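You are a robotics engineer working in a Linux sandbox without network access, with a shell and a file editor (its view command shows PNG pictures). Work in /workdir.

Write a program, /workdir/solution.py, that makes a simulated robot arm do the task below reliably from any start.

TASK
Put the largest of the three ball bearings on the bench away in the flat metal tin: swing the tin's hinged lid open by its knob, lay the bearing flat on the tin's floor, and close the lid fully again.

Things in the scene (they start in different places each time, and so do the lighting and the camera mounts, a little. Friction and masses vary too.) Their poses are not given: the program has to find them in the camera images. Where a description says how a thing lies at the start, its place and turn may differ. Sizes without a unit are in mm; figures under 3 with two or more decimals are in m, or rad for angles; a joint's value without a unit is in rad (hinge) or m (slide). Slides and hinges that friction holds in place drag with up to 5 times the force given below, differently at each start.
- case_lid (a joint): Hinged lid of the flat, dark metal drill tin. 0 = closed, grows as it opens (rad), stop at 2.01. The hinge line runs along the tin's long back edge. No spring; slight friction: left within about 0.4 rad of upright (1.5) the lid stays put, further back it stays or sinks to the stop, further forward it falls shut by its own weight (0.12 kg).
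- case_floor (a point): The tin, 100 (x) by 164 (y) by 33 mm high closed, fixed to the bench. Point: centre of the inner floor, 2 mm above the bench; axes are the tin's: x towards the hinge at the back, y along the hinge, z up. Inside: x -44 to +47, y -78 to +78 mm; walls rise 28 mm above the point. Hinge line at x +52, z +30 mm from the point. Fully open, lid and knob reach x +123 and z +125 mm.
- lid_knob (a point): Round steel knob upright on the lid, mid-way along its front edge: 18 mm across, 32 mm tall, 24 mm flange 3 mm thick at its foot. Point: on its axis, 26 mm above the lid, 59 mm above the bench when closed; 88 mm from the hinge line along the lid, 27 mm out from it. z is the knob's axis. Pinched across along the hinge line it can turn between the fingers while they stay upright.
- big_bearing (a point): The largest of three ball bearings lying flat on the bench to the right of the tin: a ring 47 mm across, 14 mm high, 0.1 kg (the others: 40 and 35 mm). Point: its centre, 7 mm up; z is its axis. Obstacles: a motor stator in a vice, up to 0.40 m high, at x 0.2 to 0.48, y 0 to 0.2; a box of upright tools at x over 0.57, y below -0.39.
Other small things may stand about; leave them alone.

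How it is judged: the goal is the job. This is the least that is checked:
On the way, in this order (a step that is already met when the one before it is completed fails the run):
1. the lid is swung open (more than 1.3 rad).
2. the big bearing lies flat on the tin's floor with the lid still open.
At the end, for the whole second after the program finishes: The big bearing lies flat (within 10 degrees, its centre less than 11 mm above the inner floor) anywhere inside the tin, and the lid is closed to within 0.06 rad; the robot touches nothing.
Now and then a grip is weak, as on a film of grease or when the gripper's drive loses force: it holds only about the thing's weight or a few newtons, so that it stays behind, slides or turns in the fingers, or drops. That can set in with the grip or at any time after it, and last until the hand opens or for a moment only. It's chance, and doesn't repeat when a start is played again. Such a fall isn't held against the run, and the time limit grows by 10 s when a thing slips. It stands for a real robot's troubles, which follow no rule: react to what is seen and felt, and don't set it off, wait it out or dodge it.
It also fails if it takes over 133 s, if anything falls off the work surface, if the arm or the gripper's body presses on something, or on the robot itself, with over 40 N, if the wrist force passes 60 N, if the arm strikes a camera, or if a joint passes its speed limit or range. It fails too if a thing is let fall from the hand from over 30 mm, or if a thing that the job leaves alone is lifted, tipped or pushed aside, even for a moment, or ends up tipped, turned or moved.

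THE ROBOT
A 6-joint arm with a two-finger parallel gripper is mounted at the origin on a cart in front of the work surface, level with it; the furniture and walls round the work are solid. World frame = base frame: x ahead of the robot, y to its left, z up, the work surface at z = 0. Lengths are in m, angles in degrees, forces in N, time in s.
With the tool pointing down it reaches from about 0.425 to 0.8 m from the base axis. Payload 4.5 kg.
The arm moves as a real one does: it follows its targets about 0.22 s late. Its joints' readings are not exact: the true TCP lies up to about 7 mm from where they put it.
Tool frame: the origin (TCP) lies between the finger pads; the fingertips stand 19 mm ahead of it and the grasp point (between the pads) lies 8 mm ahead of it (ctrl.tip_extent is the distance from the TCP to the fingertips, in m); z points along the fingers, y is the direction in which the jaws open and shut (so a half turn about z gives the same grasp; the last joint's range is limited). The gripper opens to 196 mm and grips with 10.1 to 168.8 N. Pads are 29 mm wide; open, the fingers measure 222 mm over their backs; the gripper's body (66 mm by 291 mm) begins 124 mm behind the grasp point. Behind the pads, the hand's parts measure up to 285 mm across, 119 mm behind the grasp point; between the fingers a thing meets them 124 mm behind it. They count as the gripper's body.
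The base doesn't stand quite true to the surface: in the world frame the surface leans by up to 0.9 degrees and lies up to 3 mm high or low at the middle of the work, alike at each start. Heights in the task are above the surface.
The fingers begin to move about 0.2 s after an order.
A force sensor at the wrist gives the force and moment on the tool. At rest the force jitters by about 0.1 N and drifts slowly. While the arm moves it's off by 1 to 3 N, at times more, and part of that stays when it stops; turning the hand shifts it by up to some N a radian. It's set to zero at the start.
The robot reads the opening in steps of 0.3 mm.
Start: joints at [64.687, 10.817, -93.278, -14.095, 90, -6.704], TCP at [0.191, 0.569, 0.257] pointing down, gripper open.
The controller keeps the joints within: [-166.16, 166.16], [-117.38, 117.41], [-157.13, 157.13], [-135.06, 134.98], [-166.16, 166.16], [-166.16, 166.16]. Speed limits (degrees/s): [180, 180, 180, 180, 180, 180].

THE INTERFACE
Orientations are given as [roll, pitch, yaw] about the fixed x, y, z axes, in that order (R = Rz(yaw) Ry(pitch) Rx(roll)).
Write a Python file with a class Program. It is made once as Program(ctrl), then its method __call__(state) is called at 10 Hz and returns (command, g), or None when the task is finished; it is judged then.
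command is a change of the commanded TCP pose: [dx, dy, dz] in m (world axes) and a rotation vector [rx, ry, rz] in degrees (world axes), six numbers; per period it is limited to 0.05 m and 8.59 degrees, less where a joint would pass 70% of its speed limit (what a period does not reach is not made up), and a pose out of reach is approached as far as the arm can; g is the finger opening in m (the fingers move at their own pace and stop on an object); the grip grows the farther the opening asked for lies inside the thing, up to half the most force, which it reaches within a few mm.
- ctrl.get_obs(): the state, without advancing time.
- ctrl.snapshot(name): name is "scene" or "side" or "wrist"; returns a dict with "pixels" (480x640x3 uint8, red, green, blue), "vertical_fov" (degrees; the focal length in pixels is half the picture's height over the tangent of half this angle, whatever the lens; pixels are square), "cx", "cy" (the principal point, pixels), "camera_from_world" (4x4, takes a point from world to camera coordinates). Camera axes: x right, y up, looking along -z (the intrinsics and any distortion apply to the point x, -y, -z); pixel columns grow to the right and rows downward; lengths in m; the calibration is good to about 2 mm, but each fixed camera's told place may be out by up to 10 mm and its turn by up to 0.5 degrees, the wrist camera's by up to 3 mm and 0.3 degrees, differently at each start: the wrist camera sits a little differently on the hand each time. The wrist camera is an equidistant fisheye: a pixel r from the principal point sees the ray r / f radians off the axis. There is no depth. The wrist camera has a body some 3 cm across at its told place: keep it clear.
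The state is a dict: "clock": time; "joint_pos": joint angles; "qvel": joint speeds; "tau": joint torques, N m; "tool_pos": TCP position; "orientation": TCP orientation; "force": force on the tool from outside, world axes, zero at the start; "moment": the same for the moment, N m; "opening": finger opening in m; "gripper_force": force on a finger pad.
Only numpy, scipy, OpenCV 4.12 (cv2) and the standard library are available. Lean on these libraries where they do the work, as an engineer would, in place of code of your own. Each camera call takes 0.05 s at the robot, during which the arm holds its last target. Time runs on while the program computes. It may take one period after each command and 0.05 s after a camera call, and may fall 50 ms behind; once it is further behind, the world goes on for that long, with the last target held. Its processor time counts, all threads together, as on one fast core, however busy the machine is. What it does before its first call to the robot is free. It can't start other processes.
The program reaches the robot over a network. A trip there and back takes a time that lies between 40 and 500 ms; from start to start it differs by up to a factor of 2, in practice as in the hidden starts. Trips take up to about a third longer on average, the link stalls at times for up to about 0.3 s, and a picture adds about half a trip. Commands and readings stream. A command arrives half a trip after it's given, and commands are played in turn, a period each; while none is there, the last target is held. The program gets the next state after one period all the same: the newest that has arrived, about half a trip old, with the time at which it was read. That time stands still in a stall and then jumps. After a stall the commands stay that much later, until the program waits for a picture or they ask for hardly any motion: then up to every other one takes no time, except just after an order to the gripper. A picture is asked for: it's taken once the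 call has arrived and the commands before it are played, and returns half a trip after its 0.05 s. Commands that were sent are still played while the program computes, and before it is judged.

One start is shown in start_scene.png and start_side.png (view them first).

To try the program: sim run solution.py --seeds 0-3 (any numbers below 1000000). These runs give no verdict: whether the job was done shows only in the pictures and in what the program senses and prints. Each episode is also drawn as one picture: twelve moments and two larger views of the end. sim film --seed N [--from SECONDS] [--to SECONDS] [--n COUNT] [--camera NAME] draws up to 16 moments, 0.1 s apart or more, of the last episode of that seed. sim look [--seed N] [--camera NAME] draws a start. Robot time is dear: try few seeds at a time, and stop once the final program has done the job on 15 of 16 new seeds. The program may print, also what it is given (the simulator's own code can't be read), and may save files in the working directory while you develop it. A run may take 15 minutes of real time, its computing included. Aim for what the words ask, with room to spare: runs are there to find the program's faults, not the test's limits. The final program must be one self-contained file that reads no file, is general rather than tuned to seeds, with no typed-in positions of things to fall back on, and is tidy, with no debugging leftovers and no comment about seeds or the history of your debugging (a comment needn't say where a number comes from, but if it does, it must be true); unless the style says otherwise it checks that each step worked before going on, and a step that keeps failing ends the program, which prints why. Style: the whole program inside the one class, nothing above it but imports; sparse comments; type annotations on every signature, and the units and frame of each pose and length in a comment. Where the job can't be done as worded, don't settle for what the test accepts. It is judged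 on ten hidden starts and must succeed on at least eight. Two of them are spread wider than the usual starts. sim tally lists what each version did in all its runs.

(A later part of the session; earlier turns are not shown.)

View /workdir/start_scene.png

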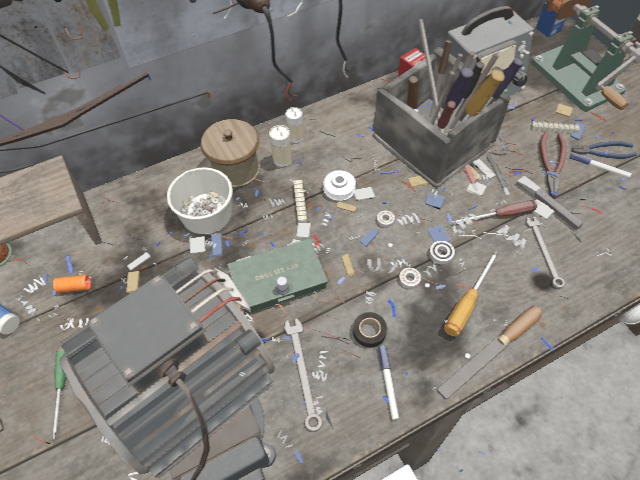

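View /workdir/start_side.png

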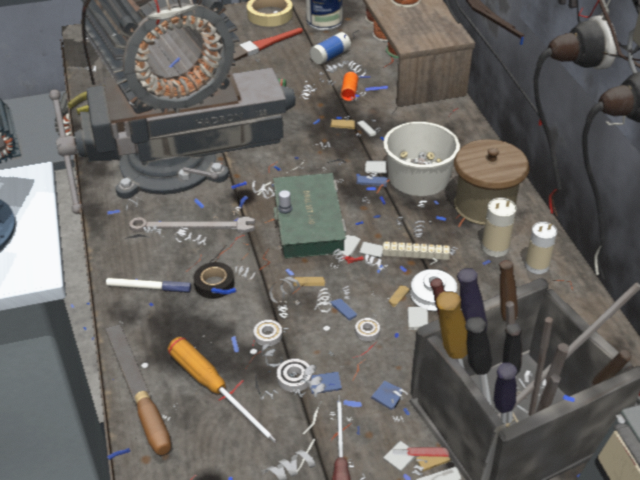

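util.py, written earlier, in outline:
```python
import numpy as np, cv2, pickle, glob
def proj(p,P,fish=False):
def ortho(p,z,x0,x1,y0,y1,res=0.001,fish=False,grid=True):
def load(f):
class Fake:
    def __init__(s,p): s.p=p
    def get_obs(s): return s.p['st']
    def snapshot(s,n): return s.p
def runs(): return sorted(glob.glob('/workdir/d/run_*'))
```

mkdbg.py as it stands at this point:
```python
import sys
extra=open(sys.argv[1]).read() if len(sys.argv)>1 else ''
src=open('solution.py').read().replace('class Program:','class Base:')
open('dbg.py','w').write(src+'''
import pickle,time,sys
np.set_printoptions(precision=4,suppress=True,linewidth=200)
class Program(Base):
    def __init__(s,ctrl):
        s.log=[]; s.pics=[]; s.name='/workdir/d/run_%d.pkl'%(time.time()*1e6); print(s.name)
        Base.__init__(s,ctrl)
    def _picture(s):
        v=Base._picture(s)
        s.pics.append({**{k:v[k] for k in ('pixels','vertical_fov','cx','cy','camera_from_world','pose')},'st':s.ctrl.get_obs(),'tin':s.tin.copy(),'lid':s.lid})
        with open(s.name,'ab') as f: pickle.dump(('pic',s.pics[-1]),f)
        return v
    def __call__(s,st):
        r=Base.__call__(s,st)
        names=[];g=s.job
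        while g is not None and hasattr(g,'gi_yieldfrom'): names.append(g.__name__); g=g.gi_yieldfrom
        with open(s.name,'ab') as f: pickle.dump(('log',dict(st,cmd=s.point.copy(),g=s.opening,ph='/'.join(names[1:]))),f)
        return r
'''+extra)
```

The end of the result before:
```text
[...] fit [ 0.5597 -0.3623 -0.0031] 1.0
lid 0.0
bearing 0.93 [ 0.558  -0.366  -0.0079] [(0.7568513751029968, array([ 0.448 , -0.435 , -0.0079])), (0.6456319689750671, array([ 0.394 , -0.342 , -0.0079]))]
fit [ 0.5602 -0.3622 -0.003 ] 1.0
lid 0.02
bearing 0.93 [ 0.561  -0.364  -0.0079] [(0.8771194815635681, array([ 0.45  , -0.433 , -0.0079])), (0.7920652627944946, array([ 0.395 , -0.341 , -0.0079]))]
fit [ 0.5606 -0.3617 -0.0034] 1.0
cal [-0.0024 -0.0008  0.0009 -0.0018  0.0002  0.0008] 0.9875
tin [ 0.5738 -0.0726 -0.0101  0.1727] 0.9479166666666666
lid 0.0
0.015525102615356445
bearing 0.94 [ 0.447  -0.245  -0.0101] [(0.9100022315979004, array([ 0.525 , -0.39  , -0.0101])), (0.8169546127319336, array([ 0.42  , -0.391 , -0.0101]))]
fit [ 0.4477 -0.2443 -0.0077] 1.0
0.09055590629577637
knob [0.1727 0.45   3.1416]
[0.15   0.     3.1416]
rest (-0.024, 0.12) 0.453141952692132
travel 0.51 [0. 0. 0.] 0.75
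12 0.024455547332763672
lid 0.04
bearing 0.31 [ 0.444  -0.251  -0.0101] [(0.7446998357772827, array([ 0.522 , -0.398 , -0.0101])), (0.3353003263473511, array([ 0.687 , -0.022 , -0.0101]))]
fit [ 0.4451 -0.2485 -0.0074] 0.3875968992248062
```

```bash
cd /workdir; cat > show.py <<'E'
from util import *
import sys
log,pics=load(runs()[int(sys.argv[1])] if len(sys.argv[1])<4 else glob.glob('d/run_*%s.pkl'%sys.argv[1])[0])
a,b=map(float,sys.argv[2:4]); k=int(sys.argv[4]) if len(sys.argv)>4 else 1
from scipy.spatial.transform import Rotation as Ro
for s in log[::k]:
    if a<=s['clock']<=b:
        m=s['tool_pos']+Ro.from_euler('xyz',s['orientation'],degrees=True).apply([0,0,.008])
        print('%.1f'%s['clock'],s['ph'][-28:],(s['cmd']*1e3).round(1),((m-s['cmd'])*1e3).round(1),s['force'].round(1),'%.1f %.1f %.1f'%(s['g']*1e3,s['opening']*1e3,s['gripper_force']))
montage([p['pixels'][:330,:,::-1] for p in pics[1:]],3)
E
python3 mkdbg.py; sim run dbg.py --seeds 0-1
```

```text
seed 0: ran (66.61 s, 0.9 s of it while the program computed)
  peaks (forces smoothed over 0.04 s; joint_speed as a share of its limit): {'wrist_N': 34.69, 'joint_speed': 0.37}
  printed:
    /workdir/d/run_1799219448773826.pkl
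    cal [ 0.0001 -0.0002  0.0011 -0.0067 -0.0002  0.0022] 1.0
    tin [ 0.5354 -0.1211 -0.008  -0.2004] 0.8854166666666666
    bearing 0.93 [ 0.561 -0.362 -0.008] [(0.6400203704833984, array([ 0.364, -0.219, -0.008])), (0.8426570892333984, array([ 0.396, -0.34 , -0.008]))]
    fit [ 0.5611 -0.361  -0.0043] 1.0
    travel 0.0 [0. 0. 0.] 0.5
    tin [ 0.5332 -0.1223 -0.0063 -0.2029] 0.8837209302325582
    travel 0.0 [0. 0. 0.] 0.5
    lid 1.72
    bearing 0.93 [ 0.561  -0.361  -0.0063] [(0.44912591576576233, array([ 0.451 , -0.43  , -0.0063])), (0.6097586750984192, array([ 0.422 ,  0.035 , -0.0063]))]
    fit [ 0.5611 -0.361  -0.0043] 1.0
    travel 0.5 [0. 0. 0.] 0.75
    fit [ 0.5619 -0.3602 -0.0032] 0.8888888888888888
    touch 0.001973991749686611
    The bearing is not in the hand.
    travel 0.39 [0. 0. 0.] 0.5
    lid 1.72
    bearing 0.92 [ 0.562  -0.361  -0.0063] [(0.46601393818855286, array([ 0.364 , -0.22  , -0.0063])), (0.6310327053070068, array([ 0.422 ,  0.035 , -0.0063]))]
    fit [ 0.5614 -0.3609 -0.0043] 1.0
    travel 0.51 [0. 0. 0.] 0.75
    fit [ 0.5621 -0.3601 -0.0035] 0.8888888888888888
    touch 0.002232768987461193
    The bearing is not in the hand.
    travel 0.4 [0. 0. 0.] 0.5
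    lid 1.72
    bearing 0.93 [ 0.562  -0.361  -0.0063] [(0.47116273641586304, array([ 0.364 , -0.219 , -0.0063])), (0.6111688613891602, array([ 0.422 ,  0.035 , -0.0063]))]
    fit [ 0.5616 -0.3609 -0.0044] 1.0
    travel 0.52 [0. 0. 0.] 0.75
    fit [ 0.5623 -0.3602 -0.0032] 0.8888888888888888
    touch 0.0019360823536343965
    The bearing is not in the hand.
    travel 0.4 [0. 0. 0.] 0.5
    lid 1.72
    bearing 0.94 [ 0.562  -0.361  -0.0063] [(0.463678777217865, array([ 0.451 , -0.43  , -0.0063])), (0.6173367500305176, array([ 0.422 ,  0.035 , -0.0063]))]
    fit [ 0.5618 -0.3609 -0.0043] 1.0
    travel 0.53 [-0.04  0.    0.  ] 0.75
    fit [ 0.5625 -0.3601 -0.0033] 0.9027777777777778
    touch 0.001992811651534885
    The bearing is not in the hand.
    travel 0.4 [0. 0. 0.] 0.5
    lid 1.72
    bearing 0.94 [ 0.562  -0.361  -0.0063] [(0.4735632538795471, array([ 0.364 , -0.219 , -0.0063])), (0.6166400909423828, array([ 0.422 ,  0.035 , -0.0063]))]
    fit [ 0.562  -0.3609 -0.0043] 1.0
    Giving up: the bearing is not lying flat in the tin
seed 1: ran (61.68 s, 0.74 s of it while the program computed)
  peaks (forces smoothed over 0.04 s; joint_speed as a share of its limit): {'wrist_N': 50.41, 'joint_speed': 0.44}
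  printed:
    /workdir/d/run_1799219448769612.pkl
    cal [-0.0023 -0.0008  0.0009 -0.0018  0.0002  0.0008] 0.9875
    tin [ 0.5742 -0.0707 -0.011   0.1713] 0.96875
    bearing 0.95 [ 0.447 -0.243 -0.011] [(0.9167456030845642, array([ 0.526, -0.388, -0.011])), (0.8885437250137329, array([ 0.42 , -0.39 , -0.011]))]
    fit [ 0.4477 -0.2431 -0.008 ] 1.0
    travel 0.0 [0. 0. 0.] 0.5
    tin [ 0.5726 -0.0738 -0.0059  0.1703] 0.9069767441860465
    travel 0.0 [0. 0. 0.] 0.5
    lid 1.74
    bearing 0.96 [ 0.448  -0.243  -0.0059] [(0.9279834032058716, array([ 0.526 , -0.387 , -0.0059])), (0.8743739128112793, array([ 0.421 , -0.388 , -0.0059]))]
    fit [ 0.4478 -0.2431 -0.0075] 1.0
    travel 0.0 [0. 0. 0.] 0.5
    fit [ 0.4481 -0.2426 -0.0054] 1.0
    touch 0.0032360521611504876
    The bearing is not in the hand.
    travel 0.0 [0. 0. 0.] 0.5
    lid 1.74
    bearing 0.95 [ 0.448  -0.243  -0.0059] [(0.9252181053161621, array([ 0.526 , -0.387 , -0.0059])), (0.8715481758117676, array([ 0.421 , -0.388 , -0.0059]))]
    fit [ 0.4478 -0.2425 -0.008 ] 1.0
    travel 0.0 [0. 0. 0.] 0.5
    fit [ 0.4482 -0.2421 -0.0054] 1.0
    touch 0.0032279069440528376
    The bearing is not in the hand.
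    travel 0.0 [0. 0. 0.] 0.5
    lid 1.74
    bearing 0.95 [ 0.448  -0.242  -0.0059] [(0.9234983921051025, array([ 0.526 , -0.387 , -0.0059])), (0.8725689649581909, array([ 0.421 , -0.388 , -0.0059]))]
    fit [ 0.4478 -0.2421 -0.0084] 1.0
    travel 0.0 [0. 0. 0.] 0.5
    fit [ 0.4483 -0.2417 -0.0052] 1.0
    touch 0.003032746494839725
    The bearing is not in the hand.
    travel 0.0 [0. 0. 0.] 0.5
    lid 1.74
    bearing 0.95 [ 0.448  -0.242  -0.0059] [(0.9229673147201538, array([ 0.526 , -0.387 , -0.0059])), (0.8727924823760986, array([ 0.421 , -0.388 , -0.0059]))]
    fit [ 0.4479 -0.2415 -0.0082] 1.0
    travel 0.0 [0. 0. 0.] 0.5
    fit [ 0.4483 -0.2411 -0.0054] 1.0
    touch 0.003197655647092467
    The bearing is not in the hand.
    travel 0.0 [0. 0. 0.] 0.5
    lid 1.74
    bearing 0.95 [ 0.448  -0.241  -0.0059] [(0.9235529899597168, array([ 0.526 , -0.387 , -0.0059])), (0.8731971979141235, array([ 0.421 , -0.388 , -0.0059]))]
    fit [ 0.4479 -0.2411 -0.0085] 1.0
    Giving up: the bearing is not lying flat in the tin
seed 0 drawn, picture: /workdir/pics/film_8_0.png
seed 1 drawn, picture: /workdir/pics/film_8_1.png
2 run
```

```bash
cd /workdir; python3 show.py 769612 9.5 29
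```

View /workdir/o.png

```text
9.6 lid/_swing_lid/_move/_follow [538.2 -79.5  54.8] [19.9  6.1 34.1] [-0.6  0.1  0.4] 48.0 48.1 0.0
9.7 lid/_swing_lid/_move/_follow [537.1 -79.9  53.1] [20.8  6.5 35.5] [-0.3  0.1  0.7] 48.0 48.1 0.0
9.8 _open_lid/_swing_lid/_settle [537.1 -79.9  53.1] [20.1  6.5 34.1] [-0.2  0.5  1.5] 48.0 48.1 0.0
9.9 _open_lid/_swing_lid/_settle [537.1 -79.9  53.1] [17.2  5.9 28.8] [-0.2  0.2  0.6] 48.0 48.1 0.0
10.0 _open_lid/_swing_lid/_settle [537.1 -79.9  53.1] [14.3  4.9 24. ] [-0.4  0.   0. ] 48.0 48.1 0.0
10.1 _open_lid/_swing_lid/_settle [537.1 -79.9  53.1] [ 9.7  3.3 16.3] [0.3 0.1 0.3] 48.0 48.1 0.0
10.1 _open_lid/_swing_lid/_settle [537.1 -79.9  53.1] [ 7.6  2.6 13. ] [-0.2  0.   0.5] 48.0 48.1 0.0
10.3 _open_lid/_swing_lid/_settle [537.1 -79.9  53.1] [2.8 1.1 5. ] [-0.5 -0.5 -0.1] 48.0 48.1 0.0
10.3 _open_lid/_swing_lid/_settle [537.1 -79.9  53.1] [1.5 0.6 2.8] [-0.5 -0.2  0. ] 48.0 48.1 0.0
10.5 _open_lid/_swing_lid/_settle [537.1 -79.9  53.1] [0.7 0.3 1.4] [-0.2  0.2  0.4] 48.0 48.1 0.0
10.6 _open_lid/_swing_lid/_settle [537.1 -79.9  53.1] [0.4 0.2 0.8] [-0.2  0.4  0.2] 48.0 48.1 0.0
10.6 _open_lid/_swing_lid/_grip [537.1 -79.9  53.1] [0.3 0.1 0.7] [-0.1  0.3  0.3] 17.0 48.1 0.0
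10.8 _open_lid/_swing_lid/_grip [537.1 -79.9  53.1] [0.2 0.1 0.5] [-0.1  0.3  0.3] 17.0 48.1 0.0
10.9 _open_lid/_swing_lid/_grip [537.1 -79.9  53.1] [0.1 0.1 0.5] [-0.1  0.3  0.3] 17.0 48.1 0.0
11.0 _open_lid/_swing_lid/_grip [537.1 -79.9  53.1] [0.1 0.1 0.4] [0.1 0.4 0.4] 17.0 48.1 0.0
11.1 _open_lid/_swing_lid/_grip [537.1 -79.9  53.1] [0.1 0.1 0.4] [0.  0.4 0.3] 17.0 48.1 0.0
11.2 _open_lid/_swing_lid/_grip [537.1 -79.9  53.1] [0.1 0.1 0.4] [0.2 0.2 0.3] 17.0 48.1 0.0
11.3 _open_lid/_swing_lid/_grip [537.1 -79.9  53.1] [0.1 0.1 0.4] [0.  0.3 0.2] 17.0 48.1 0.0
11.4 _open_lid/_swing_lid/_grip [537.1 -79.9  53.1] [0.1 0.1 0.4] [0.1 0.3 0.3] 17.0 41.9 0.0
11.5 _open_lid/_swing_lid/_grip [537.1 -79.9  53.1] [0.1 0.1 0.4] [-0.   0.3  0.3] 17.0 24.3 0.0
11.6 n_lid/_swing_lid/_grip/_wait [537.1 -79.9  53.1] [0.  0.4 0.3] [-2.1  3.9  3.6] 17.0 17.9 9.6
11.7 n_lid/_swing_lid/_grip/_wait [537.1 -79.9  53.1] [0.  0.4 0.3] [-2.3  3.5  3.2] 17.0 17.6 25.8
11.7 n_lid/_swing_lid/_grip/_wait [537.1 -79.9  53.1] [0.  0.4 0.4] [-2.2  3.5  3.3] 17.0 17.6 25.9
11.9 _open_lid/_swing_lid/_follow [537.2 -79.8  53.4] [-0.1  0.4  0. ] [-2.1  4.1  3.1] 17.0 17.6 25.8
11.9 _open_lid/_swing_lid/_follow [537.5 -79.8  54.3] [-0.4  0.3 -0.8] [-2.1  4.3  3.1] 17.0 17.6 25.8
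12.1 _open_lid/_swing_lid/_follow [538.  -79.7  55.7] [-0.9  0.3 -2.3] [-1.9  4.7  3. ] 17.0 17.6 25.8
12.2 _open_lid/_swing_lid/_follow [538.7 -79.6  57.8] [-1.6  0.1 -4.4] [-1.8  5.1  2.9] 17.0 17.6 25.8
12.3 _open_lid/_swing_lid/_follow [539.7 -79.4  60.4] [-2.5 -0.  -6.9] [-1.8  5.2  2.9] 17.0 17.6 25.8
12.4 _open_lid/_swing_lid/_follow [541.  -79.2  63.4] [ -3.8  -0.3 -10. ] [-1.8  5.2  2.9] 17.0 17.6 25.8
12.5 _open_lid/_swing_lid/_follow [542.6 -78.9  66.9] [ -5.4  -0.5 -13.5] [-1.9  5.1  2.9] 17.0 17.6 25.8
12.6 _open_lid/_swing_lid/_follow [544.6 -78.6  70.8] [ -7.5  -0.9 -17.4] [-0.   4.9  2.2] 17.0 17.6 25.9
12.7 _open_lid/_swing_lid/_follow [547.  -78.2  75. ] [ -9.8  -1.3 -21.2] [ 2.5  5.6 -3.1] 17.0 17.6 25.8
12.8 _open_lid/_swing_lid/_follow [549.9 -77.7  79.4] [-12.4  -1.8 -24.4] [ 2.3  6.3 -4.4] 17.0 17.6 25.8
12.9 _open_lid/_swing_lid/_follow [553.3 -77.1  83.9] [-15.4  -2.2 -27.5] [ 2.9  6.3 -6.1] 17.0 17.6 25.8
13.0 _open_lid/_swing_lid/_follow [557.2 -76.4  88.5] [-18.5  -2.8 -29.8] [ 2.   6.3 -5.7] 17.0 17.6 25.8
13.1 _open_lid/_swing_lid/_follow [561.6 -75.7  93. ] [-22.2  -3.4 -32.1] [ 0.7  6.2 -5.4] 17.0 17.6 25.7
13.2 _open_lid/_swing_lid/_follow [566.4 -74.8  97.3] [-25.5  -3.9 -32.5] [-1.2  6.4 -4.8] 17.0 17.6 25.6
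13.3 _open_lid/_swing_lid/_follow [571.7 -73.9 101.4] [-29.6  -4.6 -33.7] [-2.1  6.7 -4.7] 17.0 17.6 25.6
13.4 _open_lid/_swing_lid/_follow [577.4 -72.9 105.1] [-33.2  -5.2 -33.1] [-4.1  6.6 -3.6] 17.0 17.6 25.5
13.5 _open_lid/_swing_lid/_follow [583.5 -71.9 108.5] [-36.5  -5.7 -31.7] [-5.7  6.7 -2.3] 17.0 17.6 25.3
13.6 _open_lid/_swing_lid/_follow [589.8 -70.8 111.4] [-39.7  -6.2 -29.8] [-7.4  7.  -1.3] 17.0 17.6 25.3
13.7 _open_lid/_swing_lid/_follow [596.3 -69.7 113.8] [-43.4  -6.8 -28.5] [-8.9  7.4 -0.3] 17.0 17.6 25.2
13.8 _open_lid/_swing_lid/_follow [602.8 -68.6 115.6] [-46.1  -7.2 -25.8] [-11.2   7.9   2.5] 17.0 17.6 25.2
13.9 _open_lid/_swing_lid/_follow [609.4 -67.4 116.9] [-47.1  -7.3 -21.5] [-13.7   8.6   5.8] 17.0 17.6 25.2
14.0 _open_lid/_swing_lid/_follow [615.8 -66.3 117.7] [-48.8  -7.6 -18.4] [-15.3   9.5   8.3] 17.0 17.6 25.2
14.1 _open_lid/_swing_lid/_follow [622.  -65.3 118.1] [-49.8  -7.7 -14.9] [-15.1   9.5  10.3] 17.0 17.6 25.2
14.2 _open_lid/_swing_lid/_follow [627.9 -64.2 118. ] [-49.6  -7.6 -11. ] [-14.3  10.4  12. ] 17.0 17.6 25.3
14.3 _open_lid/_swing_lid/_follow [633.5 -63.3 117.6] [-48.7  -7.4  -7.2] [-13.6  10.   12.3] 17.0 17.6 25.4
14.4 _open_lid/_swing_lid/_follow [638.7 -62.4 116.9] [-46.1  -6.9  -3.2] [-12.3  10.6  11.7] 17.0 17.6 25.5
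14.4 _open_lid/_swing_lid/_follow [643.4 -61.6 115.9] [-46.9  -7.   -0.9] [-11.4  11.1  11.2] 17.0 17.6 25.6
14.6 _open_lid/_swing_lid/_follow [647.6 -60.9 114.9] [-42.1  -6.1   2.6] [-10.   11.2  11. ] 17.0 17.6 25.9
14.6 _open_lid/_swing_lid/_follow [651.2 -60.2 113.8] [-41.9  -6.1   4.4] [-9.1 11.4 11.4] 17.0 17.6 26.0
14.8 _open_lid/_swing_lid/_follow [654.3 -59.7 112.8] [-35.8  -5.    6.7] [-8.2 11.1 11. ] 17.0 17.6 26.3
14.9 _open_lid/_swing_lid/_follow [656.9 -59.3 111.8] [-32.2  -4.3   7.9] [-7.8 11.1 11.8] 17.0 17.6 26.6
15.0 _open_lid/_swing_lid/_follow [658.9 -58.9 111. ] [-28.8  -3.7   8.7] [-7.4 10.8 11.7] 17.0 17.6 26.8
15.1 _open_lid/_swing_lid/_follow [660.3 -58.7 110.4] [-24.3  -2.9   8.8] [-6.4 11.1 12.3] 17.0 17.6 27.0
15.1 _open_lid/_swing_lid/_follow [661.1 -58.5 110. ] [-21.3  -2.4   8.7] [-6.  10.7 12.5] 17.0 17.6 27.0
15.3 _open_lid/_swing_lid/_follow [661.4 -58.5 109.9] [-16.2  -1.5   7.9] [-5.  11.5 11.5] 17.0 17.6 26.9
15.4 _open_lid/_swing_lid/_settle [661.4 -58.5 109.9] [-11.9  -0.8   6.9] [-4.  10.7 12.1] 17.0 17.6 26.8
15.5 _open_lid/_swing_lid/_settle [661.4 -58.5 109.9] [-8.4 -0.2  5.9] [-3.8 10.7 11.7] 17.0 17.6 26.7
15.5 _open_lid/_swing_lid/_settle [661.4 -58.5 109.9] [-6.2  0.2  5.2] [-3.6 11.1 11.4] 17.0 17.6 26.7
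15.7 _open_lid/_swing_lid/_settle [661.4 -58.5 109.9] [-3.5  0.7  4.3] [-3.4 10.9 11.1] 17.0 17.6 26.6
15.8 _open_lid/_swing_lid/_settle [661.4 -58.5 109.9] [-1.6  1.   3.5] [-3.  11.4 11. ] 17.0 17.6 26.6
15.9 _open_lid/_swing_lid/_settle [661.4 -58.5 109.9] [-0.2  1.3  3. ] [-3. 11. 11.] 17.0 17.6 26.6
16.0 _open_lid/_swing_lid/_settle [661.4 -58.5 109.9] [0.3 1.3 2.8] [-3.  11.1 11.1] 17.0 17.6 26.6
16.1 open_lid/_swing_lid/_release [661.4 -58.5 109.9] [0.6 1.4 2.6] [-3.1 10.9 10.8] 48.0 17.6 26.6
16.2 open_lid/_swing_lid/_release [661.4 -58.5 109.9] [0.7 1.4 2.6] [-3.1 11.  11.1] 48.0 17.6 26.6
16.3 open_lid/_swing_lid/_release [661.4 -58.5 109.9] [0.7 1.4 2.6] [-3.2 10.9 11.2] 48.0 17.6 26.6
16.4 open_lid/_swing_lid/_release [661.4 -58.5 109.9] [0.8 1.4 2.6] [-3.2 10.9 11. ] 48.0 17.6 26.6
16.4 open_lid/_swing_lid/_release [661.4 -58.5 109.9] [0.8 1.4 2.6] [-3.1 10.9 11. ] 48.0 17.6 26.6
16.6 open_lid/_swing_lid/_release [661.4 -58.5 109.9] [0.8 1.4 2.5] [-3.1 10.9 11. ] 48.0 17.6 26.6
16.7 open_lid/_swing_lid/_release [661.4 -58.5 109.9] [0.8 1.4 2.5] [-3.3 10.9 10.9] 48.0 17.6 26.6
16.8 open_lid/_swing_lid/_release [661.4 -58.5 109.9] [ 0.6 -0.1  2.2] [-0.8 -0.7 -0.1] 48.0 23.7 0.0
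16.9 open_lid/_swing_lid/_release [661.4 -58.5 109.9] [ 0.4 -0.7  1.6] [-0.5  0.1 -0.1] 48.0 39.8 0.0
17.0 lid/_swing_lid/_move/_follow [662.7 -58.3 112.6] [-1.1 -1.  -1.7] [-0.6 -0.1  0.2] 48.0 47.2 0.0
17.1 lid/_swing_lid/_move/_follow [666.2 -57.6 120. ] [-4.7 -1.3 -9.4] [-0.6  0.1  0.1] 48.0 48.1 0.0
17.1 lid/_swing_lid/_move/_follow [671.1 -56.8 130.1] [ -9.5  -2.  -19.7] [-0.7  0.2  0.2] 48.0 48.1 0.0
17.2 lid/_swing_lid/_move/_follow [675.9 -56.  140.2] [-14.3  -2.7 -29.9] [-0.5  0.2  0.2] 48.0 48.1 0.0
17.4 lid/_swing_lid/_move/_follow [679.4 -55.4 147.7] [-17.9  -3.2 -37.4] [-0.5  0.2  0.1] 48.0 48.1 0.0
17.5 lid/_swing_lid/_move/_follow [680.7 -55.1 150.4] [-19.2  -3.4 -40.2] [-0.4  0.2  0.2] 48.0 48.1 0.0
17.6 _lid/_survey/_travel/_follow [678.6 -57.1 151. ] [-17.2  -1.3 -40.5] [-0.9  0.3 -0.5] 48.0 48.1 0.0
17.7 _lid/_survey/_travel/_follow [672.3 -62.9 152.6] [ -9.7   4.4 -39.6] [-1.   0.2 -0.8] 48.0 48.1 0.0
17.8 _lid/_survey/_travel/_follow [662.1 -72.4 155.4] [  3.4  14.  -36.6] [-1.2  0.3 -0.4] 48.0 48.1 0.0
17.8 _lid/_survey/_travel/_follow [648.4 -85.1 159.1] [ 19.8  27.1 -35. ] [-0.4  0.6 -0.1] 48.0 48.1 0.0
17.9 _lid/_survey/_travel/_follow [ 631.7 -100.7  163.6] [ 41.7  43.4 -29.2] [-0.4  0.2 -0.2] 48.0 48.1 0.0
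18.1 _lid/_survey/_travel/_follow [ 612.6 -118.4  168.8] [ 64.5  61.7 -26.6] [0.2 0.5 0.6] 48.0 48.1 0.0
18.2 _lid/_survey/_travel/_follow [ 591.9 -137.6  174.4] [ 87.   81.1 -27.1] [ 0.4 -0.3  0.9] 48.0 48.1 0.0
18.3 _lid/_survey/_travel/_follow [ 570.4 -157.6  180.2] [106.9 100.4 -31.4] [ 0.8  1.  -0.3] 48.0 48.1 0.0
18.4 _lid/_survey/_travel/_follow [ 548.8 -177.6  186. ] [125.1 117.  -35.6] [0.9 1.4 0.1] 48.0 48.1 0.0
18.4 _lid/_survey/_travel/_follow [ 528.1 -196.8  191.6] [139.4 129.6 -38.6] [0.5 1.4 0.3] 48.0 48.1 0.0
18.6 _lid/_survey/_travel/_follow [ 509.  -214.5  196.8] [145.2 133.7 -39.2] [-0.   0.3  0.1] 48.0 48.1 0.0
18.7 _lid/_survey/_travel/_follow [ 492.3 -230.   201.3] [147.5 134.9 -39.2] [1.1 0.4 0. ] 48.0 48.1 0.0
18.8 _lid/_survey/_travel/_follow [ 478.6 -242.7  205. ] [145.5 132.5 -38.2] [0.4 0.9 0.8] 48.0 48.1 0.0
18.9 _lid/_survey/_travel/_follow [ 468.4 -252.2  207.7] [138.  125.2 -36. ] [0.7 1.3 0.5] 48.0 48.1 0.0
19.0 _lid/_survey/_travel/_follow [ 462.1 -258.   209.4] [120.2 108.5 -31.1] [-0.6  0.7 -0.2] 48.0 48.1 0.0
19.1 _lid/_survey/_travel/_follow [ 460. -260.  210.] [104.6  94.1 -26.9] [-0.8  0.2 -0.3] 48.0 48.1 0.0
19.2 open_lid/_survey/_look/_wait [ 460. -260.  210.] [ 80.2  71.7 -20.5] [-1.6 -1.4  0.5] 48.0 48.1 0.0
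19.3 open_lid/_survey/_look/_wait [ 460. -260.  210.] [ 60.5  53.9 -15.4] [-0.4 -0.7 -0.4] 48.0 48.1 0.0
19.4 open_lid/_survey/_look/_wait [ 460. -260.  210.] [ 42.8  38.  -10.9] [-1.2 -1.   0.1] 48.0 48.1 0.0
19.5 open_lid/_survey/_look/_wait [ 460. -260.  210.] [27.8 24.6 -7.1] [-2.  -0.9  0.2] 48.0 48.1 0.0
19.5 earing/_pick/_travel/_follow [ 459.8 -259.7  206.8] [18.9 16.1 -1.5] [-1.9 -1.3 -0.1] 63.0 48.1 0.0
20.5 earing/_pick/_travel/_follow [ 459.  -258.7  197.5] [ 1.  -1.2 12.9] [-0.7  0.1 -0.3] 63.0 48.1 0.0
20.6 earing/_pick/_travel/_follow [ 457.9 -257.1  182.8] [ 2.2 -2.8 27.6] [-0.7 -0.  -0.2] 63.0 48.1 0.0
20.7 earing/_pick/_travel/_follow [ 456.4 -255.1  164. ] [ 3.6 -4.8 46.4] [-0.7 -0.1 -0.3] 63.0 48.1 0.0
20.8 earing/_pick/_travel/_follow [ 454.8 -252.7  142.5] [ 5.3 -7.1 67.9] [-0.7  0.  -0.2] 63.0 48.1 0.0
20.9 earing/_pick/_travel/_follow [ 453.  -250.3  120.1] [ 7.  -9.6 90.3] [-0.8 -0.2 -0.1] 63.0 48.1 0.0
21.0 earing/_pick/_travel/_follow [ 451.4 -248.    98.5] [  8.7 -11.8 111.3] [-0.6  0.   0.1] 63.0 48.1 0.0
21.1 earing/_pick/_travel/_follow [ 449.9 -246.    79.7] [ 10.1 -13.8 127.7] [-0.8 -0.5  1.2] 63.0 58.6 0.0
21.2 earing/_pick/_travel/_follow [ 448.8 -244.4   65. ] [ 10.5 -14.8 134. ] [-0.6  0.1  0.5] 63.0 62.4 0.0
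21.3 earing/_pick/_travel/_follow [ 448.1 -243.4   55.7] [ 10.3 -14.7 130.7] [-0.3  0.6  1. ] 63.0 63.0 0.0
21.4 earing/_pick/_travel/_follow [ 447.8 -243.1   52.5] [  9.5 -13.5 117.2] [-1.2 -0.1  0.9] 63.0 63.0 0.0
21.5 ow_bearing/_pick/_look/_wait [ 447.8 -243.1   52.5] [  8.3 -11.7  99.2] [-0.7  0.  -0.2] 63.0 63.0 0.0
21.6 ow_bearing/_pick/_look/_wait [ 447.8 -243.1   52.5] [ 6.6 -9.3 76.3] [-1.1 -0.3 -0. ] 63.0 63.0 0.0
21.7 ow_bearing/_pick/_look/_wait [ 447.8 -243.1   52.5] [ 5.  -7.  55.4] [-0.5  0.3  0.3] 63.0 63.0 0.0
21.8 ow_bearing/_pick/_look/_wait [ 447.8 -243.1   52.5] [ 3.3 -4.9 36.5] [-0.5  0.5 -0.5] 63.0 63.0 0.0
21.9 _stow_bearing/_pick/_settle [ 447.8 -243.1   52.5] [ 1.6 -2.8 20.1] [-1.9 -0.6 -0.8] 63.0 63.0 0.0
22.6 _stow_bearing/_pick/_follow [ 447.9 -243.    50.5] [ 0.  -0.   2.5] [-0.8  0.1  0.4] 63.0 63.0 0.0
22.8 _stow_bearing/_pick/_follow [ 448.1 -242.6   45. ] [-0.2 -0.3  7.9] [-0.6  0.2  0.4] 63.0 63.0 0.0
22.9 _stow_bearing/_pick/_follow [ 448.1 -242.6   37. ] [-0.2 -0.3 15.9] [-0.6  0.2  0.5] 63.0 63.0 0.0
23.0 _stow_bearing/_pick/_follow [ 448.1 -242.6   28.1] [-0.2 -0.3 24.8] [-0.7  0.2  0.4] 63.0 63.0 0.0
23.1 _stow_bearing/_pick/_follow [ 448.1 -242.6   20.1] [-0.2 -0.3 32.8] [-0.6  0.3  0.4] 63.0 63.0 0.0
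23.2 _stow_bearing/_pick/_follow [ 448.1 -242.6   14.6] [-0.2 -0.3 38.3] [-0.6  0.3  0.6] 63.0 63.0 0.0
23.3 _stow_bearing/_pick/_follow [ 448.1 -242.6   12.6] [-0.1 -0.3 39.6] [-0.8  0.4  1.1] 63.0 63.0 0.0
23.4 _stow_bearing/_pick/_settle [ 448.1 -242.6   12.6] [ 0.  -0.2 37.6] [-0.8 -0.1  1. ] 63.0 63.0 0.0
23.5 _stow_bearing/_pick/_settle [ 448.1 -242.6   12.6] [ 0.2 -0.1 32.8] [-0.4  0.1  0.8] 63.0 63.0 0.0
23.6 _stow_bearing/_pick/_settle [ 448.1 -242.6   12.6] [ 0.2 -0.  26. ] [-1.   0.4  0.6] 63.0 63.0 0.0
23.7 _stow_bearing/_pick/_settle [ 448.1 -242.6   12.6] [ 0.1  0.1 18.1] [-0.6 -0.1  0.1] 63.0 63.0 0.0
23.8 _stow_bearing/_pick/_settle [ 448.1 -242.6   12.6] [-0.   0.2 10.8] [-0.5 -0.2 -0.2] 63.0 63.0 0.0
23.9 _stow_bearing/_pick/_settle [ 448.1 -242.6   12.6] [-0.1  0.2  5.4] [-0.7  0.2 -0.5] 63.0 63.0 0.0
24.0 _stow_bearing/_pick/_settle [ 448.1 -242.6   12.6] [-0.1  0.2  2.6] [-0.3  0.6 -0.3] 63.0 63.0 0.0
24.1 _stow_bearing/_pick/_settle [ 448.1 -242.6   12.6] [0.1 0.1 1.3] [-0.8  0.2 -0.3] 63.0 63.0 0.0
24.2 _stow_bearing/_pick/_settle [ 448.1 -242.6   12.6] [0.1 0.1 0.9] [-0.9  0.1  0.1] 63.0 63.0 0.0
24.3 tow_bearing/_pick/_feel_down [ 448.1 -242.6   12. ] [0.1 0.1 1.3] [-0.8  0.1  0.1] 63.0 63.0 0.0
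24.4 tow_bearing/_pick/_feel_down [ 448.1 -242.6   11.4] [0.1 0.1 1.7] [-0.9  0.2 -0. ] 63.0 63.0 0.0
24.5 tow_bearing/_pick/_feel_down [ 448.1 -242.6   10.9] [0.1 0.1 2.2] [-0.9  0.1  0. ] 63.0 63.0 0.0
24.6 tow_bearing/_pick/_feel_down [ 448.1 -242.6   10.8] [0.1 0.1 2.2] [-0.9  0.2  0. ] 63.0 63.0 0.0
24.7 tow_bearing/_pick/_feel_down [ 448.1 -242.6   10.8] [0.1 0.1 2.2] [-0.8  0.3  0. ] 63.0 63.0 0.0
24.8 tow_bearing/_pick/_feel_down [ 448.1 -242.6   10.8] [0.1 0.1 2.2] [-0.7  0.2  0.1] 63.0 63.0 0.0
24.9 tow_bearing/_pick/_feel_down [ 448.1 -242.6   10.6] [0.1 0.1 2.2] [-0.8  0.1  0.2] 63.0 63.0 0.0
25.0 tow_bearing/_pick/_feel_down [ 448.1 -242.6   10.2] [0.1 0.2 2.2] [-0.7  0.1 -0.1] 63.0 63.0 0.0
25.1 tow_bearing/_pick/_feel_down [ 448.1 -242.6    9.7] [0.1 0.2 2.2] [-0.5  0.2  0.2] 63.0 63.0 0.0
25.2 tow_bearing/_pick/_feel_down [ 448.1 -242.6    9.3] [0.1 0.2 2.2] [-0.4  0.3  0.2] 63.0 63.0 0.0
25.2 tow_bearing/_pick/_feel_down [ 448.1 -242.6    9.2] [0.1 0.2 2.2] [-0.6  0.3  0.2] 63.0 63.0 0.0
25.4 tow_bearing/_pick/_feel_down [ 448.1 -242.6    9. ] [0.1 0.2 2.2] [-0.6  0.3  0.2] 63.0 63.0 0.0
25.5 tow_bearing/_pick/_feel_down [ 448.1 -242.6    9. ] [0.1 0.2 2.2] [-0.6  0.3  0.3] 63.0 63.0 0.0
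25.6 tow_bearing/_pick/_feel_down [ 448.1 -242.6    8.8] [0.1 0.2 2.2] [-0.6  0.4  0.3] 63.0 63.0 0.0
25.7 tow_bearing/_pick/_feel_down [ 448.1 -242.6    8.4] [0.1 0.2 2.2] [-0.4  0.3  0.1] 63.0 63.0 0.0
25.8 tow_bearing/_pick/_feel_down [ 448.1 -242.6    8. ] [0.1 0.2 2.2] [-0.4  0.4  0.2] 63.0 63.0 0.0
25.9 tow_bearing/_pick/_feel_down [ 448.1 -242.6    7.7] [0.1 0.2 2.2] [-0.4  0.5  0.1] 63.0 63.0 0.0
26.0 tow_bearing/_pick/_feel_down [ 448.1 -242.6    7.4] [0.1 0.2 2.2] [-0.4  0.4  0.1] 63.0 63.0 0.0
26.1 tow_bearing/_pick/_feel_down [ 448.1 -242.6    7.3] [0.1 0.2 2.2] [-0.3  0.2  0.2] 63.0 63.0 0.0
26.2 tow_bearing/_pick/_feel_down [ 448.1 -242.6    7.2] [0.1 0.2 2.2] [-0.5  0.3  0. ] 63.0 63.0 0.0
26.3 tow_bearing/_pick/_feel_down [ 448.1 -242.6    7. ] [0.1 0.2 2.2] [-0.3  0.2  0.1] 63.0 63.0 0.0
26.4 tow_bearing/_pick/_feel_down [ 448.1 -242.6    6.8] [0.1 0.1 2.2] [-0.9  0.7  1.3] 63.0 63.0 0.8
26.5 tow_bearing/_pick/_feel_down [ 448.1 -242.6    8.9] [0.2 0.1 0. ] [-8.4  6.8 14.3] 63.0 63.0 7.2
26.6 _bearing/_pick/_move/_follow [ 448.2 -242.6    9.8] [ 0.1  0.  -1. ] [-12.8  10.3  21.7] 63.0 63.0 11.0
26.7 _bearing/_pick/_move/_follow [ 448.3 -242.6   10.8] [ 0. -0. -2.] [-15.8  13.   27.2] 63.0 62.7 13.7
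26.8 _stow_bearing/_pick/_grip [ 448.3 -242.6   10.8] [ 0.  -0.1 -2.1] [-18.7  15.3  32.2] 46.0 62.7 16.2
26.9 ow_bearing/_pick/_grip/_wait [ 448.3 -242.6   10.8] [ 0.1 -0.1 -2.1] [-21.4  17.5  36.8] 46.0 62.7 18.5
27.0 ow_bearing/_pick/_grip/_wait [ 448.3 -242.6   10.8] [ 0.1 -0.1 -2.1] [-24.1  19.7  41.4] 46.0 62.7 20.9
27.1 ow_bearing/_pick/_grip/_wait [ 448.3 -242.6   10.8] [ 0.1 -0.1 -2.1] [-23.3  19.   40.3] 46.0 62.7 20.4
27.2 _stow_bearing/_release [ 448.3 -242.6   10.8] [-0.  0. -2.] [-2.3  3.3  9.3] 59.0 63.0 4.7
27.3 _stow_bearing/_move/_follow [ 448.3 -242.6   13.8] [-0.4  0.3 -4.8] [-0.  -0.2  0.2] 59.0 63.0 0.2
27.4 _stow_bearing/_move/_follow [ 448.3 -242.6   22.4] [ -0.8   0.6 -13.1] [-0.8  0.1 -0.3] 59.0 63.0 0.0
27.5 _stow_bearing/_move/_follow [ 448.3 -242.6   35.3] [ -0.5   0.4 -25.1] [-0.7 -0.  -0.2] 59.0 56.8 0.0
27.6 _stow_bearing/_move/_follow [ 448.3 -242.6   50.4] [ -0.3   0.2 -39.8] [-0.8  0.  -0.1] 59.0 47.5 0.0
27.7 _stow_bearing/_move/_follow [ 448.3 -242.6   65.6] [ -0.3   0.2 -54.8] [-0.7 -0.  -1.1] 59.0 46.6 18.2
27.8 _stow_bearing/_move/_follow [ 448.3 -242.6   78.4] [ -0.2   0.2 -67.5] [-0.8  0.1 -1. ] 59.0 46.6 19.1
27.9 _stow_bearing/_move/_follow [ 448.3 -242.6   87. ] [ -0.1   0.2 -75.4] [-0.9  0.2 -0.5] 59.0 51.3 0.0
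28.0 _stow_bearing/_move/_follow [ 448.3 -242.6   90. ] [ -0.1   0.2 -75.4] [-0.8  0.1 -1. ] 59.0 58.3 0.0
28.1 ring/_survey/_travel/_follow [ 448.6 -243.    92.9] [ -0.3   0.6 -72.4] [-0.3 -0.1 -1.1] 59.0 58.9 0.0
28.2 ring/_survey/_travel/_follow [ 449.4 -244.2  101.5] [ -1.    1.7 -71.7] [-0.8  0.8 -0.9] 59.0 58.9 0.0
28.3 ring/_survey/_travel/_follow [ 450.7 -246.2  114.7] [ -2.    3.4 -68.8] [-0.5 -0.7 -0.1] 59.0 58.9 0.0
28.4 ring/_survey/_travel/_follow [ 452.4 -248.6  131.5] [ -3.4   5.7 -72.7] [-0.7 -0.5  0.1] 59.0 58.9 0.0
28.5 ring/_survey/_travel/_follow [ 454.2 -251.3  150. ] [ -5.1   8.4 -78.5] [-0.1 -0.1  1.2] 59.0 58.9 0.0
28.6 ring/_survey/_travel/_follow [ 456.  -254.   168.5] [ -7.   11.1 -87.4] [-0.6 -0.2  1.2] 59.0 58.9 0.0
28.7 ring/_survey/_travel/_follow [ 457.6 -256.4  185.3] [ -8.8  13.6 -97.8] [-0.8  0.3 -0.1] 59.0 58.9 0.0
28.8 ring/_survey/_travel/_follow [ 458.9 -258.3  198.5] [ -10.1   15.6 -106.5] [-0.4  0.1 -0.3] 59.0 58.9 0.0
28.9 ring/_survey/_travel/_follow [ 459.7 -259.6  207.1] [ -10.4   16.1 -108.3] [-0.7  0.3 -0.5] 59.0 58.9 0.0
29.0 ring/_survey/_travel/_follow [ 460. -260.  210.] [ -9.4  14.8 -99.3] [-0.6  0.6 -0.6] 59.0 58.9 0.0
```

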